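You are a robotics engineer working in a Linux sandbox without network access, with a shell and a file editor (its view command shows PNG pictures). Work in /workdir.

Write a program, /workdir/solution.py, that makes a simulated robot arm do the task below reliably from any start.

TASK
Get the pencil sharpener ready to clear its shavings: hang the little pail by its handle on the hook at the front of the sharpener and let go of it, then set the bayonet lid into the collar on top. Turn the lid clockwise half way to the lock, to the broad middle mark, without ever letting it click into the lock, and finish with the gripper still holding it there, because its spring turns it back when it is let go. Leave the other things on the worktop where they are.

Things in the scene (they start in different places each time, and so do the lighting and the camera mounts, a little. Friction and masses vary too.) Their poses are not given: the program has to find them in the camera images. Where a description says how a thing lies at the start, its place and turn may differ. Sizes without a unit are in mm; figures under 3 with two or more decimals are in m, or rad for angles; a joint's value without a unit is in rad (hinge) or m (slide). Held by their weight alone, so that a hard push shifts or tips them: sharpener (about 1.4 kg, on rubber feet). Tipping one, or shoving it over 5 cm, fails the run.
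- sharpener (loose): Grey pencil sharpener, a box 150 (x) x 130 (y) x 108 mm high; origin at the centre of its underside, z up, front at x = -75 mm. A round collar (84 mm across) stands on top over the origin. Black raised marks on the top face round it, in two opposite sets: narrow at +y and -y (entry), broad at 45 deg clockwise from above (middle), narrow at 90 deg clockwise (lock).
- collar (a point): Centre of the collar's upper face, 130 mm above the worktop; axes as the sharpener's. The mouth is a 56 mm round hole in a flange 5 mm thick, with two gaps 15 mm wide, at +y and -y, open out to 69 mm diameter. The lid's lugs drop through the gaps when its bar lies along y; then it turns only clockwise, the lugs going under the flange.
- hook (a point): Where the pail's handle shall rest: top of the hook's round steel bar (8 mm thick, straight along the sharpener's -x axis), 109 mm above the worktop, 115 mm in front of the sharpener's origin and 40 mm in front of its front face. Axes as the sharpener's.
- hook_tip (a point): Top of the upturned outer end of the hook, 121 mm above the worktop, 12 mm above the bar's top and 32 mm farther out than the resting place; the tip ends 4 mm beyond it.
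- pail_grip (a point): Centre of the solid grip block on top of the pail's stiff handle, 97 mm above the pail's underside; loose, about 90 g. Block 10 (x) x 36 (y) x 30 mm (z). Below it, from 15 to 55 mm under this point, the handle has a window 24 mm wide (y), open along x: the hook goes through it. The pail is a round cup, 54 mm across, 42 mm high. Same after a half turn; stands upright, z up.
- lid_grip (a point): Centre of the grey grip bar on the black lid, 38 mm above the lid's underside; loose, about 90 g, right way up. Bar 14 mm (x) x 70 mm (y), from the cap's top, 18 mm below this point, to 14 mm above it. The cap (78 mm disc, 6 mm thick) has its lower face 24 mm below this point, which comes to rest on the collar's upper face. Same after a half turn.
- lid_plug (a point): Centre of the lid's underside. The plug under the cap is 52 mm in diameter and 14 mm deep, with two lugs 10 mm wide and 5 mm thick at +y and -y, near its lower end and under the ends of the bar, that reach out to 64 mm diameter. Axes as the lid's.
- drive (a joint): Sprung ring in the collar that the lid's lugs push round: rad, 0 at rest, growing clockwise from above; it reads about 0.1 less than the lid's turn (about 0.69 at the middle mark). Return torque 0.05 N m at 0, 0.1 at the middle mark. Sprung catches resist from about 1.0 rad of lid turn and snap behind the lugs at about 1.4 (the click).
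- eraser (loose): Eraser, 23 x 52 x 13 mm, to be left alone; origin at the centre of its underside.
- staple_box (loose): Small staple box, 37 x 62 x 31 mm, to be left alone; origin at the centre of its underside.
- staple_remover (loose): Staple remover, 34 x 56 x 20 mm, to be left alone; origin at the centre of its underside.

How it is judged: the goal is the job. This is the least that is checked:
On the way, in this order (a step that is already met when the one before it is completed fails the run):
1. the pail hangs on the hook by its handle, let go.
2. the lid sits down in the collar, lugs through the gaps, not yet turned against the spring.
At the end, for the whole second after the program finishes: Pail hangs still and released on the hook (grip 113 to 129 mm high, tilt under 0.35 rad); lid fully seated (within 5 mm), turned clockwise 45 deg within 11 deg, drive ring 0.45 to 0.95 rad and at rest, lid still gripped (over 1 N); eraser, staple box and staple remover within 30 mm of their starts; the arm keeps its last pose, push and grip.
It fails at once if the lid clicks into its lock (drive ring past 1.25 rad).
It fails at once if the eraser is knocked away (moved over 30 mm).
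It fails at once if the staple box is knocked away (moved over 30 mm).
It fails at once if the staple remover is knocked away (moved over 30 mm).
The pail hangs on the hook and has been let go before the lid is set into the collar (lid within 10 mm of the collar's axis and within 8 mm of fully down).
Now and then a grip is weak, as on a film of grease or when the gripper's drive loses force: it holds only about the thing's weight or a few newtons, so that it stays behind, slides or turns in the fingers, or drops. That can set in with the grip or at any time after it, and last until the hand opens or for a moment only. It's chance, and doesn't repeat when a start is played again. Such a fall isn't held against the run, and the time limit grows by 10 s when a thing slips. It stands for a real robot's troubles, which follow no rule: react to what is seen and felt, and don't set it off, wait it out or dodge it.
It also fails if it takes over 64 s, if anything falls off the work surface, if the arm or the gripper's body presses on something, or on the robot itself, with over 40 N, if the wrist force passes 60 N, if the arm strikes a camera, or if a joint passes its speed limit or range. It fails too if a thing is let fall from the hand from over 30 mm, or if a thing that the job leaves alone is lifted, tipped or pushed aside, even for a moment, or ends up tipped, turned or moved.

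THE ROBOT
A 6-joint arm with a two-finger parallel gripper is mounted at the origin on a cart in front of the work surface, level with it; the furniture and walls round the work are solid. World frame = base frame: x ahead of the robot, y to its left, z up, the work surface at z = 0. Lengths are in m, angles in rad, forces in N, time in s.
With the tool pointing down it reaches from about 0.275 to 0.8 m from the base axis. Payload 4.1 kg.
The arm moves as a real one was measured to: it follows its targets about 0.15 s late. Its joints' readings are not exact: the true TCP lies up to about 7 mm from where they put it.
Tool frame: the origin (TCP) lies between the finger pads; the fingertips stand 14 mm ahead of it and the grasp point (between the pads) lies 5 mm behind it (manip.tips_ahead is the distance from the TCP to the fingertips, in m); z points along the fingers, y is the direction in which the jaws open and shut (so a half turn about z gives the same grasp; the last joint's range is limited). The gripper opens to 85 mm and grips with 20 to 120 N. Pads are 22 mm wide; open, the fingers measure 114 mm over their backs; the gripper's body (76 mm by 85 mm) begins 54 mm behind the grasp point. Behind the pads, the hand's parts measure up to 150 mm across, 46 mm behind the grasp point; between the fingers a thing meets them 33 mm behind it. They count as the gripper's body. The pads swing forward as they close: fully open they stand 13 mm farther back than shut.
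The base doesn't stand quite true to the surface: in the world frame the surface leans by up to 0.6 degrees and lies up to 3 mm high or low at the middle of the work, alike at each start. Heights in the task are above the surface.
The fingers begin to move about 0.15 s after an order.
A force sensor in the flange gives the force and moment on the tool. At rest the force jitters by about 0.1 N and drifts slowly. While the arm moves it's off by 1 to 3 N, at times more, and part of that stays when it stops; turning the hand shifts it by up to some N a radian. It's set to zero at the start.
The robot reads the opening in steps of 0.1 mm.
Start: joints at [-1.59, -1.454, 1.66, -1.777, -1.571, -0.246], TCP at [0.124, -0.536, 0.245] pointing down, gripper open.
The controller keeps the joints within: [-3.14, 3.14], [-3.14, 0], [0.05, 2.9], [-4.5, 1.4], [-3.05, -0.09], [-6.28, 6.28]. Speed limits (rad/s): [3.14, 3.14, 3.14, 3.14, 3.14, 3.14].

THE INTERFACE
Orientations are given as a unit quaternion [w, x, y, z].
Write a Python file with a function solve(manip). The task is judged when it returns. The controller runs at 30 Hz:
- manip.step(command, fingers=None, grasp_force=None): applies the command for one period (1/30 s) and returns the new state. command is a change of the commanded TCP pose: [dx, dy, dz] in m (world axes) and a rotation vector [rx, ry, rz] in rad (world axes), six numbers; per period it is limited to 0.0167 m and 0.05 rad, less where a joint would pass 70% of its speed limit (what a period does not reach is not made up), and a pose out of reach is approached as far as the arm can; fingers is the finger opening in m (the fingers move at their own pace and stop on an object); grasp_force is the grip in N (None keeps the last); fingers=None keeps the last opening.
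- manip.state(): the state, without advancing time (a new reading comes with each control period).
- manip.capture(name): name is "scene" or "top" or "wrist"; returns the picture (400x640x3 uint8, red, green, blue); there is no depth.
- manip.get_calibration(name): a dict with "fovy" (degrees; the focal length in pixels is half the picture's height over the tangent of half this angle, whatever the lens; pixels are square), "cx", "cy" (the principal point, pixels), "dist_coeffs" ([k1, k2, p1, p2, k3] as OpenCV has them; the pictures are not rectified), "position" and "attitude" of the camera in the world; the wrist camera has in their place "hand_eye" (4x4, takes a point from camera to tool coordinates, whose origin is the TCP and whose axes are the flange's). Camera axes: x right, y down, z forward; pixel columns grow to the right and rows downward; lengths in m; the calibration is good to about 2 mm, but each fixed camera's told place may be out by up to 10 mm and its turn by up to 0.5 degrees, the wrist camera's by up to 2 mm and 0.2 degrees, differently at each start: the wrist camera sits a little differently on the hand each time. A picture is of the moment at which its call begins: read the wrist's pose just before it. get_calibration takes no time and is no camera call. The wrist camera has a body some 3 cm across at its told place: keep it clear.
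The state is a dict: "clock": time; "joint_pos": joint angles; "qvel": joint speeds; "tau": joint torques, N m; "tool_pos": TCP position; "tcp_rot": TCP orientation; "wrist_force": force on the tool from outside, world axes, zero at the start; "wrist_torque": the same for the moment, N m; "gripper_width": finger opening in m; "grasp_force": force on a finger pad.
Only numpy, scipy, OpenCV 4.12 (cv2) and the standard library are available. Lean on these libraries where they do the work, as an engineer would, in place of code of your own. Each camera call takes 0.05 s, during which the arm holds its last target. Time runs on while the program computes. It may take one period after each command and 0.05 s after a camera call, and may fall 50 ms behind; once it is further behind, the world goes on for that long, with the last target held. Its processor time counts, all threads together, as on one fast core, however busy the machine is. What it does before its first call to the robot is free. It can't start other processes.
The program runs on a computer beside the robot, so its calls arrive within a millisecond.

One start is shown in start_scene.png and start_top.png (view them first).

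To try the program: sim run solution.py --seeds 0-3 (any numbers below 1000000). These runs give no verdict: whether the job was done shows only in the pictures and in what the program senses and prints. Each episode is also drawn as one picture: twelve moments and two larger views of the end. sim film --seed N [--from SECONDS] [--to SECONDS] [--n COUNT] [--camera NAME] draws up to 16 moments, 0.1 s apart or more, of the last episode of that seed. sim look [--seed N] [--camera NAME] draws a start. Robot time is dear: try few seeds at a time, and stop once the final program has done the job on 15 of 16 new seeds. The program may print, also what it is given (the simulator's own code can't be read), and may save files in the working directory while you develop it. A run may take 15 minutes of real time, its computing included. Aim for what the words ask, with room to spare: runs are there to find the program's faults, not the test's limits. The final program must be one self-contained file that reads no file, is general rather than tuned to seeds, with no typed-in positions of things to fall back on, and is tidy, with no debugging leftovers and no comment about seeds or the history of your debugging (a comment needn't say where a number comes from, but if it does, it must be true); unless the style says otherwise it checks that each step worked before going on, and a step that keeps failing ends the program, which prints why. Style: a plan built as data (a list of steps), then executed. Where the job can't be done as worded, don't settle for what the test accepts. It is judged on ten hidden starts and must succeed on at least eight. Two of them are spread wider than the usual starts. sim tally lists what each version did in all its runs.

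```bash
cd /workdir; ls -la; sim --help; nproc; python3 -c "import cv2,scipy,numpy;print(cv2.__version__,scipy.__version__,numpy.__version__)"
```

View /workdir/start_scene.png

View /workdir/start_top.png

```text
total 728
drwxr-xr-x  3 agent agent   4096 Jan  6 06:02 .
drwxr-xr-x 23 root  root    4096 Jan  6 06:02 ..
drwxr-xr-x  2 agent agent   4096 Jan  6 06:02 pics
-rw-r--r--  1 agent agent 298441 Jan  1  1970 start_scene.png
-rw-r--r--  1 agent agent 432774 Jan  1  1970 start_top.png
usage: sim [-h] {run,look,film,tally} ...

positional arguments:
  {run,look,film,tally}

options:
  -h, --help            show this help message and exit
4
4.12.0 1.16.1 2.3.5
```

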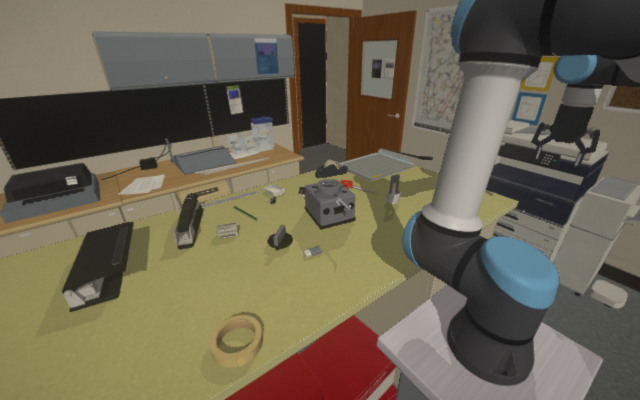

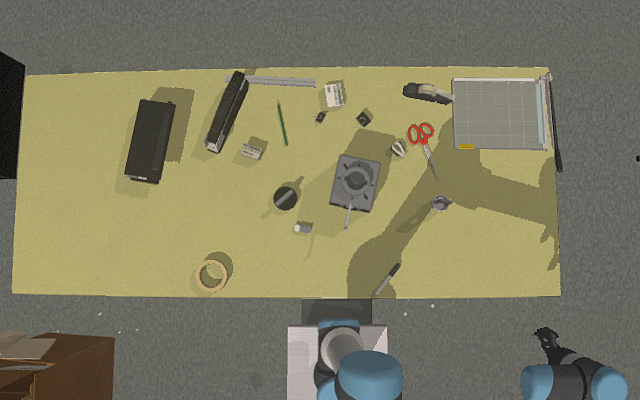

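```bash
cd /workdir; for c in run look film tally; do sim $c --help; done; for s in 0 1 2 3 4 5; do sim look --seed $s --camera top; done; ls pics
```

```text
usage: sim run [-h] [--seeds SEEDS] [--film] program

positional arguments:
  program

options:
  -h, --help     show this help message and exit
  --seeds SEEDS
  --film
usage: sim look [-h] [--seed SEED] [--camera CAMERA]

options:
  -h, --help       show this help message and exit
  --seed SEED
  --camera CAMERA
usage: sim film [-h] [--seed SEED] [--from START] [--to STOP] [--n N]
                [--camera CAMERA]

options:
  -h, --help       show this help message and exit
  --seed SEED
  --from START
  --to STOP
  --n N
  --camera CAMERA
usage: sim tally [-h] [program]

positional arguments:
  program

options:
  -h, --help  show this help message and exit
picture: /workdir/pics/look_1.png
picture: /workdir/pics/look_2.png
picture: /workdir/pics/look_3.png
picture: /workdir/pics/look_4.png
picture: /workdir/pics/look_5.png
picture: /workdir/pics/look_6.png
look_1.png
look_2.png
look_3.png
look_4.png
look_5.png
look_6.png
```

```bash
cd /workdir; for s in 6 7 8 9 10 11; do sim look --seed $s --camera top; done; python3 -c "
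import cv2,numpy as np
I=[cv2.imread(f'pics/look_{i}.png') for i in range(1,13)]
print(I[0].shape)
I=[cv2.resize(i,(640,400)) for i in I]
cv2.imwrite('m.png',np.vstack([np.hstack(I[k:k+3]) for k in range(0,12,3)]))"
```

View /workdir/m.png

```text
picture: /workdir/pics/look_7.png
picture: /workdir/pics/look_8.png
picture: /workdir/pics/look_9.png
picture: /workdir/pics/look_10.png
picture: /workdir/pics/look_11.png
picture: /workdir/pics/look_12.png
(400, 640, 3)
```

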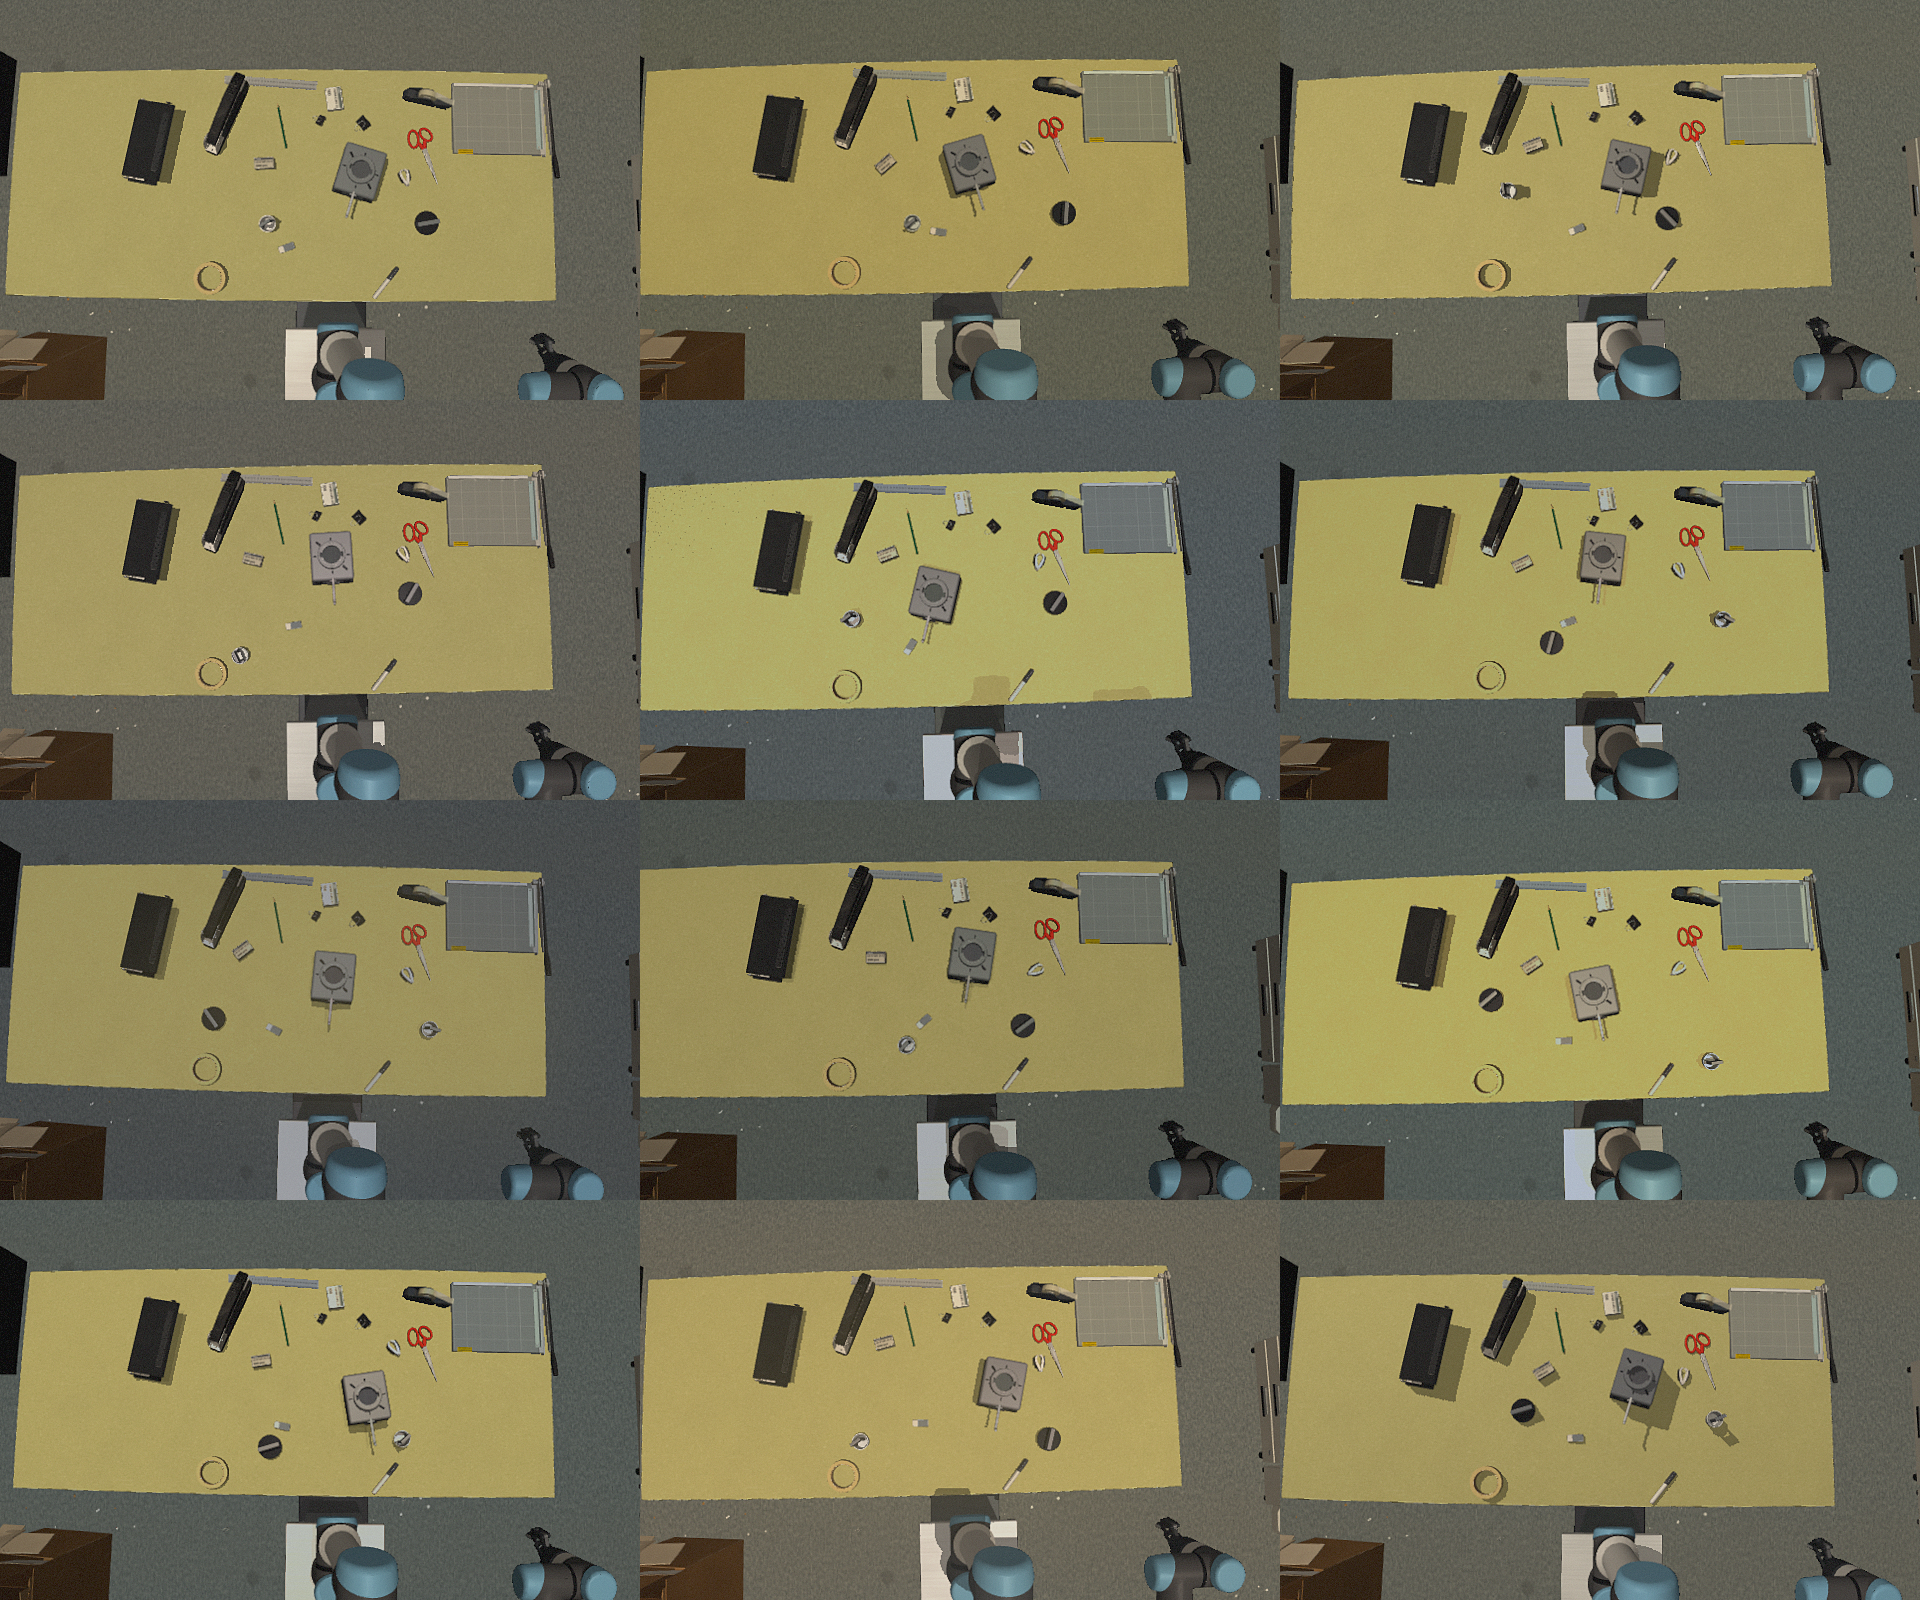

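```bash
cd /workdir; mkdir -p d; cat > probe0.py <<'E'
import numpy as np, cv2, pickle
from scipy.spatial.transform import Rotation as Rot
def solve(m):
    cal={n:m.get_calibration(n) for n in('scene','top','wrist')}
    print(cal); print(m.state(), m.tips_ahead, [a for a in dir(m) if not a.startswith('_')])
    out={'cal':cal,'top':m.capture('top'),'scene':m.capture('scene'),'w':[]}
    s=m.state(); p=np.array(s['tool_pos']); R=Rot.from_quat(s['tcp_rot'],scalar_first=True)
    print(R.as_matrix())
    def go(P,Q,n):
        nonlocal p,R
        dp=(np.array(P)-p)/n; dr=(Q*R.inv()).as_rotvec()/n
        for i in range(n): m.step(np.r_[dp,dr])
        p=np.array(P);R=Q
        for i in range(12): s=m.step(np.zeros(6))
        print(s['clock'],P,s['tool_pos'],s['joint_pos'],s['wrist_force'])
        out['w'].append((s,m.capture('wrist')))
    R0=R
    go([.35,-.3,.28],Rot.from_rotvec([0,0,.7])*R0,40)
    go([.42,0,.28],Rot.from_rotvec([0,0,1.34])*R0,40)
    go([.5,0,.25],R,20)
    out['top2']=m.capture('top');out['scene2']=m.capture('scene')
    pickle.dump(out,open('d/p0.pkl','wb'))
    cv2.imwrite('m.png',np.vstack([np.hstack([out['w'][0][1],out['w'][1][1]]),np.hstack([out['w'][2][1],out['scene2']])])[...,::-1])
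E
sim run probe0.py --seeds 0
```

View /workdir/m.png

```text
seed 0: ran (6.18 s)
  peaks (forces smoothed over 0.04 s; joint_speed as a share of its limit): {'wrist_N': 1.7, 'joint_speed': 0.18}
  printed:
    {'scene': {'fovy': 69.97499183949756, 'cx': 323.6098505908813, 'cy': 196.45340630133975, 'dist_coeffs': array([-0.00767011,  0.        ,  0.        ,  0.        ,  0.        ]), 'position': array([-0.09483338,  0.45873222,  0.5254782 ]), 'attitude': array([ 0.23550299, -0.38018122,  0.77203775, -0.45161742])}, 'top': {'fovy': 49.22936229756129, 'cx': 324.9935770356066, 'cy': 197.967136667707, 'dist_coeffs': array([-0.0750572,  0.       ,  0.       ,  0.       ,  0.       ]), 'position': array([0.46612732, 0.04068602, 1.41553029]), 'attitude': array([ 0.02550272, -0.70659325,  0.70659335, -0.02830935])}, 'wrist': {'fovy': 69.34726826227833, 'cx': 320.4347582146804, 'cy': 202.80176116895197, 'dist_coeffs': array([-0.03484219,  0.        ,  0.        ,  0.        ,  0.        ]), 'hand_eye': array([[ 0.00103928, -0.95941905, -0.28198228,  0.07196729],
           [ 0.99999785,  0.00150357, -0.00143015,  0.01665559],
           [ 0.00179609, -0.28198019,  0.95941855, -0.12786754],
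           [ 0.        ,  0.        ,  0.        ,  1.        ]])}}
    {'clock': 0.0, 'joint_pos': array([-1.590132, -1.453512,  1.660056, -1.777284, -1.5708  , -0.24618 ]), 'qvel': array([ 1.91180883e-03, -1.00788874e-03, -3.70126610e-03, -1.02563526e-03,
           -2.94865942e-03, -7.88084558e-05]), 'tau': array([ 2.20133854e-01, -2.81811772e+01, -2.26336902e+01, -2.51601426e+00,
            7.13162727e-03,  5.15731160e-03]), 'tool_pos': array([ 0.12366128, -0.53587636,  0.24528384]), 'tcp_rot': array([-2.12600009e-05,  7.82593068e-01, -6.22533605e-01, -1.85623928e-05]), 'wrist_force': array([0., 0., 0.]), 'wrist_torque': array([-8.01815352e-05, -1.12817982e-03,  6.82447703e-04]), 'grasp_force': 0.0, 'gripper_width': 0.085386} 0.014 ['IKError', 'capture', 'get_calibration', 'state', 'step', 'tips_ahead']
    [[ 2.24880435e-01 -9.74386365e-01 -2.75075696e-05]
     [-9.74386366e-01 -2.24880436e-01  8.85863465e-06]
     [-1.48176471e-05  2.48108672e-05 -1.00000000e+00]]
    1.8333 [0.35, -0.3, 0.28] [ 0.34980419 -0.30020417  0.28000927] [-1.00422  -1.684644  1.801872 -1.688112 -1.570752 -0.359628] [-6.66631565 -0.98680077 -0.90085138]
    3.6167 [0.42, 0, 0.28] [ 4.19955990e-01 -2.90246157e-04  2.80059108e-01] [-0.325464 -1.789332  1.887564 -1.669152 -1.570776 -0.320844] [-11.91856703  -5.45495265  -0.57783274]
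    4.7333 [0.5, 0, 0.25] [ 4.99820573e-01 -2.85002703e-05  2.50013059e-01] [-0.271452 -1.57662   1.7784   -1.7724   -1.570836 -0.267408] [-11.65079573  -5.77732849   0.09385833]
seed 0 drawn, picture: /workdir/pics/film_1_0.png
1 run
```

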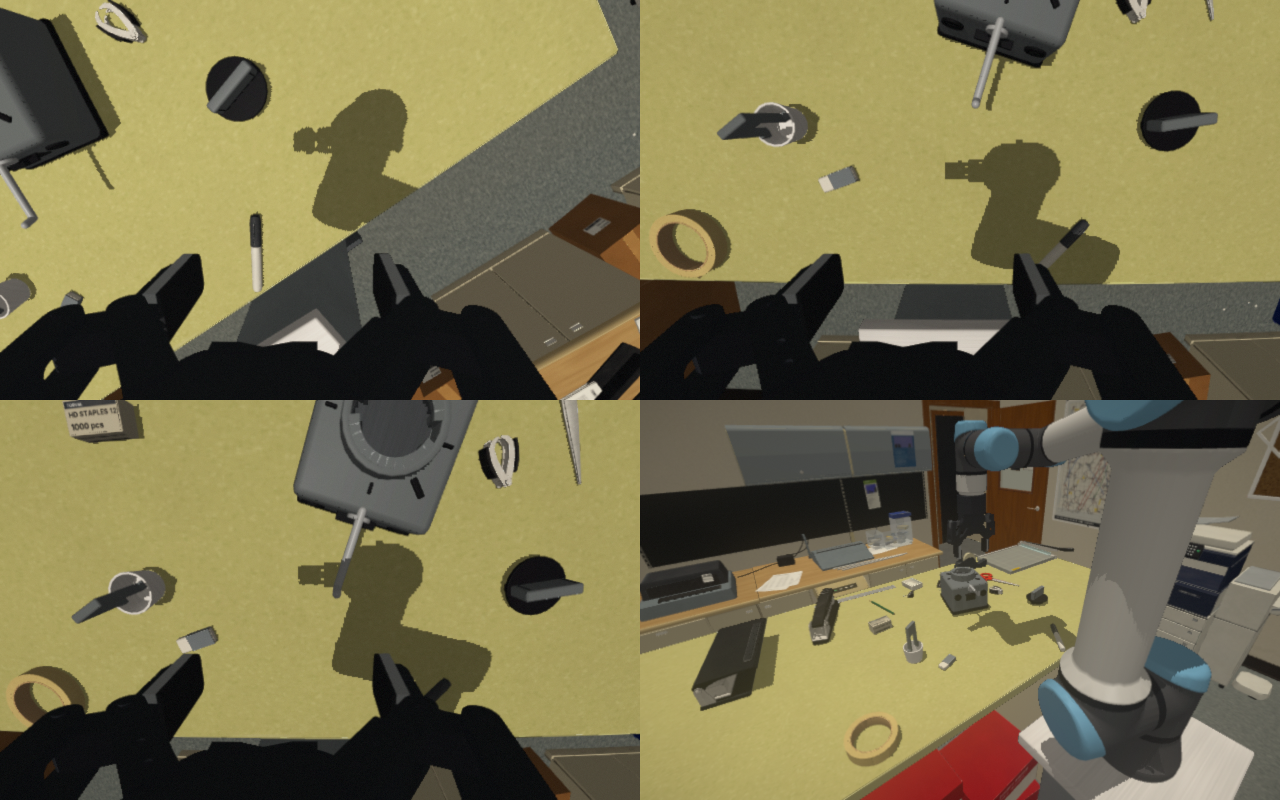

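```bash
cd /workdir; cat > probe1.py <<'E'
import numpy as np, cv2, pickle
from scipy.spatial.transform import Rotation as Rot
def solve(m):
    cal={n:m.get_calibration(n) for n in('scene','top','wrist')}
    out={'cal':cal,'top':m.capture('top'),'scene':m.capture('scene'),'w':[]}
    c=cal['top'];f=200/np.tan(np.radians(c['fovy'])/2);K=np.array([[f,0,c['cx']],[0,f,c['cy']],[0,0,1]])
    def bp(u,v,z):
        n=cv2.undistortPoints(np.array([[[u,v]]],float),K,c['dist_coeffs'])[0,0]
        d=Rot.from_quat(c['attitude'],scalar_first=True).apply([*n,1]);return (c['position']+d*(z-c['position'][2])/d[2])[:2]
    L=bp(427,222,.02);P=bp(269,223,.04);S=bp(361,170,.13);print(L,P,S)
    s=m.state(); p=np.array(s['tool_pos']); R=Rot.from_quat(s['tcp_rot'],scalar_first=True)
    def go(P,yaw,n,fing=None):
        nonlocal p,R
        Q=Rot.from_rotvec([0,0,yaw])*Rot.from_rotvec([np.pi,0,0])
        dp=(np.array(P)-p); dr=(Q*R.inv()).as_rotvec()
        for w in np.diff((1-np.cos(np.linspace(0,np.pi,n+1)))/2): m.step(np.r_[dp*w,dr*w],fing)
        p=np.array(P);R=Q
        for i in range(14): s=m.step(np.zeros(6))
        print(s['clock'],P,s['tool_pos'],s['joint_pos'],s['wrist_force'],s['gripper_width'])
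        out['w'].append((s,m.capture('wrist')))
    go([*L,.2],-1.3,50)
    go([*L,.10],-1.3,20)
    go([*L,.10],0,45)
    go([*L,.2],0,20)
    go([*S,.2],-1.57,55)
    go([S[0]-.05,S[1],.19],0,55)
    go([S[0]-.12,S[1],.17],0,20)
    go([S[0]-.05,S[1],.19],1.57,55)
    go([*P,.19],1.57,30)
    go([*P,.15],0,55)
    go([*P,.15],-1.2,45,.03)
    go([*P,.2],-1.2,20,0.0)
    pickle.dump(out,open('d/p1.pkl','wb'))
    I=[w[1] for w in out['w']]
    cv2.imwrite('m.png',np.vstack([np.hstack(I[k:k+3]) for k in range(0,12,3)])[...,::-1])
E
sim run probe1.py --seeds 0
```

View /workdir/m.png

```text
seed 0: ran (23.32 s, 0.05 s of it while the program computed)
  peaks (forces smoothed over 0.04 s; joint_speed as a share of its limit): {'wrist_N': 1.63, 'joint_speed': 0.54}
  printed:
    [ 0.49525113 -0.29225622] [0.491941   0.21157623] [ 0.64752853 -0.07142717]
    2.2333 [np.float64(0.49525113300967616), np.float64(-0.29225621919465106), 0.2] [ 0.49522371 -0.2922898   0.19997126] [-0.768408 -1.367052  1.67772  -1.881408 -1.57074   0.5316  ] [-0.78631451  0.83289856 -1.10761603] 0.085386
    3.4167 [np.float64(0.49525113300967616), np.float64(-0.29225621919465106), 0.1] [ 0.49525947 -0.29224037  0.10001522] [-0.7683   -1.265904  1.828176 -2.133024 -1.57074   0.53172 ] [-0.37774726 -0.03261649 -0.06868154] 0.085386
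    5.4333 [np.float64(0.49525113300967616), np.float64(-0.29225621919465106), 0.1] [ 0.49525624 -0.2922309   0.09996269] [-0.768264 -1.26582   1.8282   -2.133072 -1.5708   -0.76818 ] [-11.555081    -5.81402749   0.03485549] 0.085386
    6.6167 [np.float64(0.49525113300967616), np.float64(-0.29225621919465106), 0.2] [ 0.49527163 -0.29224644  0.19992373] [-0.768276 -1.366968  1.677744 -1.881516 -1.570776 -0.768228] [-11.10752303  -5.1736868   -0.36950099] 0.085386
    8.9667 [np.float64(0.6475285299659603), np.float64(-0.071427174625888), 0.2] [ 0.64752706 -0.07142744  0.19995748] [-0.317064 -1.189848  1.442988 -1.823928 -1.570728  1.252776] [ 1.45521317 -0.78605029 -0.2975166 ] 0.085386
    11.3167 [np.float64(0.5975285299659603), np.float64(-0.071427174625888), 0.19] [ 0.59755365 -0.07144097  0.19000803] [-0.34356  -1.298124  1.617    -1.889688 -1.57074  -0.343404] [-11.33864791  -5.77346341  -1.02830855] 0.085386
    12.5 [np.float64(0.5275285299659603), np.float64(-0.071427174625888), 0.17] [ 0.52756597 -0.07139555  0.17001217] [-0.38898  -1.440576  1.84704  -1.977192 -1.57074  -0.38904 ] [-11.13148855  -5.14225064   0.05636069] 0.085386
    14.85 [np.float64(0.5975285299659603), np.float64(-0.071427174625888), 0.19] [ 0.59753062 -0.07144163  0.19001592] [-0.3435   -1.298172  1.617048 -1.889712 -1.570908 -1.913436] [ -6.46249355 -19.17812194  -0.60330503] 0.085386
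    16.3667 [np.float64(0.4919410009247452), np.float64(0.21157622828973902), 0.19] [0.49196333 0.21153428 0.18996944] [ 0.153204 -1.45122   1.804404 -1.9239   -1.570872 -1.416816] [-6.29433341e+00 -1.89848677e+01  1.10428455e-02] 0.085386
    18.7167 [np.float64(0.4919410009247452), np.float64(0.21157622828973902), 0.15] [0.49194288 0.21160355 0.14995382] [ 0.153264 -1.412724  1.870776 -2.028804 -1.570716  0.153168] [-11.14232699  -6.18403169   0.35809953] 0.085386
    20.7333 [np.float64(0.4919410009247452), np.float64(0.21157622828973902), 0.15] [0.49195453 0.2116022  0.15000618] [ 0.153252 -1.412832  1.8708   -2.028876 -1.570704  1.35306 ] [-1.09984385  0.19639188 -0.26045794] 0.030058
    21.9167 [np.float64(0.4919410009247452), np.float64(0.21157622828973902), 0.2] [0.49194267 0.2116161  0.19995148] [ 0.153288 -1.459332  1.78662  -1.89816  -1.570716  1.353216] [-1.48460817  0.65065019 -0.88802235] 0.0
seed 0 drawn, picture: /workdir/pics/film_2_0.png
1 run
```

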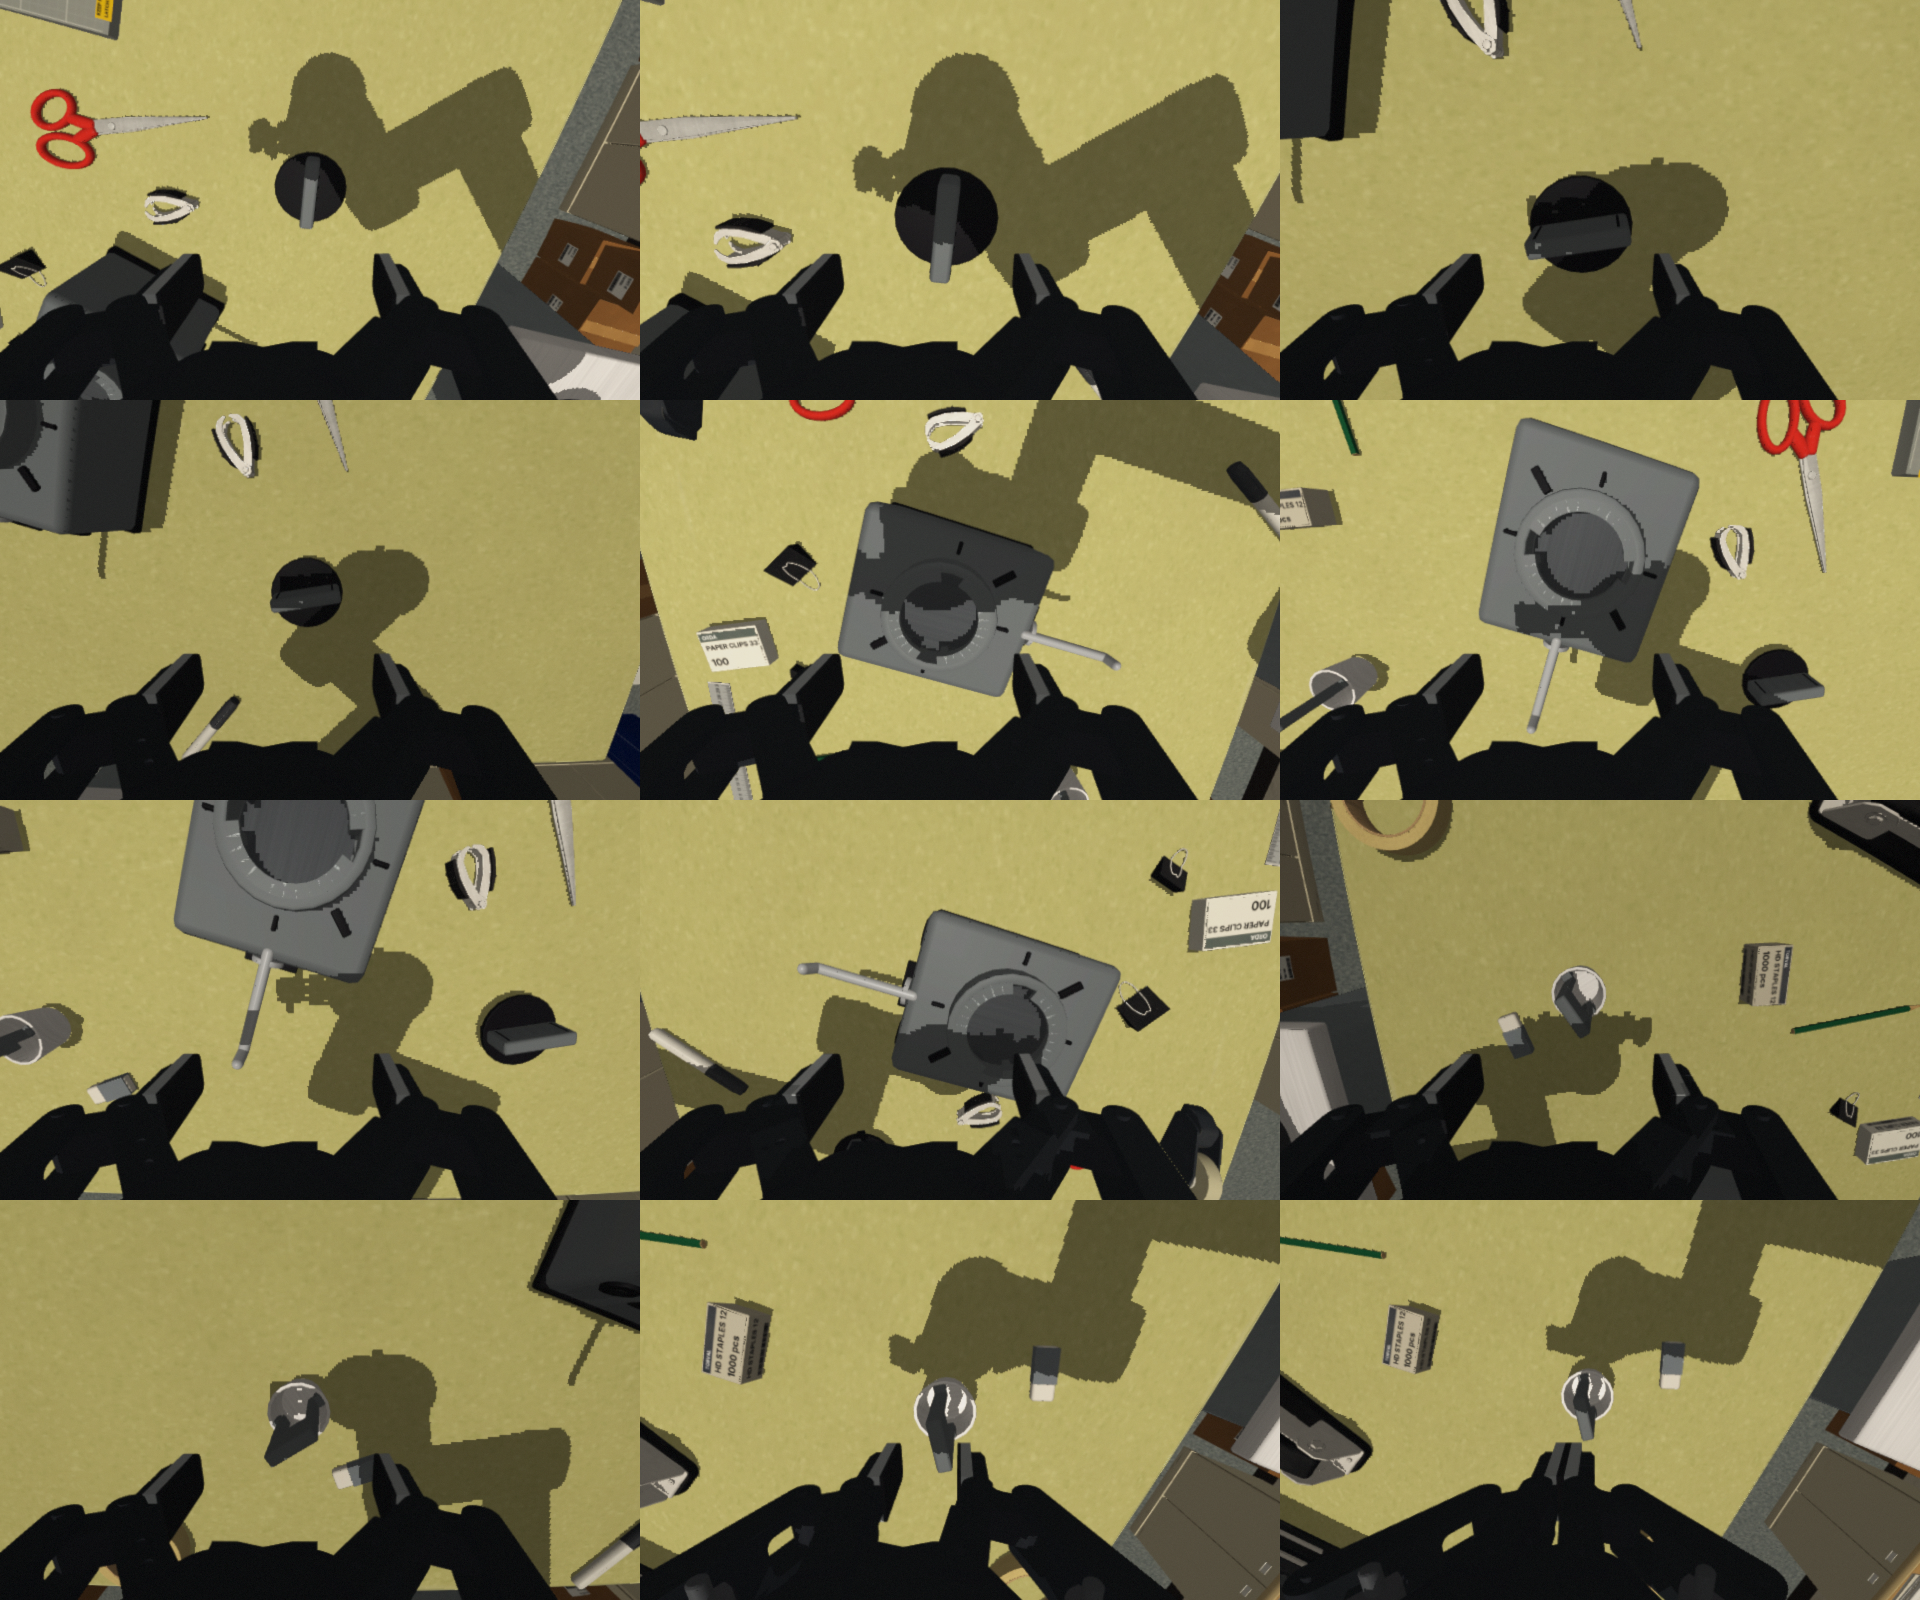

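```bash
cd /workdir; cat > z.py <<'E'
import pickle,cv2,numpy as np
o=pickle.load(open('d/p1.pkl','rb'))
def crop(i,cx,cy,h):
    im=o['w'][i][1][max(cy-h,0):cy+h,cx-h:cx+h]
    a=cv2.resize(im,(480,480),interpolation=cv2.INTER_CUBIC)
    g=(255*(a/255.)**.55).astype(np.uint8)
    f=a.astype(float);y=((f[...,0]+f[...,1])/2-f[...,2])/((f[...,0]+f[...,1])/2+10)
    return g,np.repeat(np.clip(y*400+50,0,255).astype(np.uint8)[...,None],3,2)
C=[crop(1,305,225,70),crop(2,300,225,70),crop(5,305,170,165),crop(6,280,140,140),crop(8,300,195,50),crop(9,298,222,55),crop(10,305,222,55),crop(4,335,200,150)]
cv2.imwrite('m.png',np.vstack([np.hstack([c[k] for c in C[j:j+4]]) for j in (0,4) for k in (0,1)])[...,::-1])
im=o['w'][1][1];print(im[100,100],im[120,330],im[215,275],im[270,300],im[200,305]);print(im[215,250:262])
E
python3 z.py
```

View /workdir/m.png

```text
[196 186 114] [92 90 52] [31 31 32] [117 120 115] [53 53 52]
[[198 187 114]
 [198 188 117]
 [199 188 117]
 [193 181 110]
 [122 114  70]
 [ 45  41  33]
 [ 30  28  29]
 [ 29  26  29]
 [ 31  28  32]
 [ 31  30  29]
 [ 32  31  32]
 [ 28  25  28]]
```

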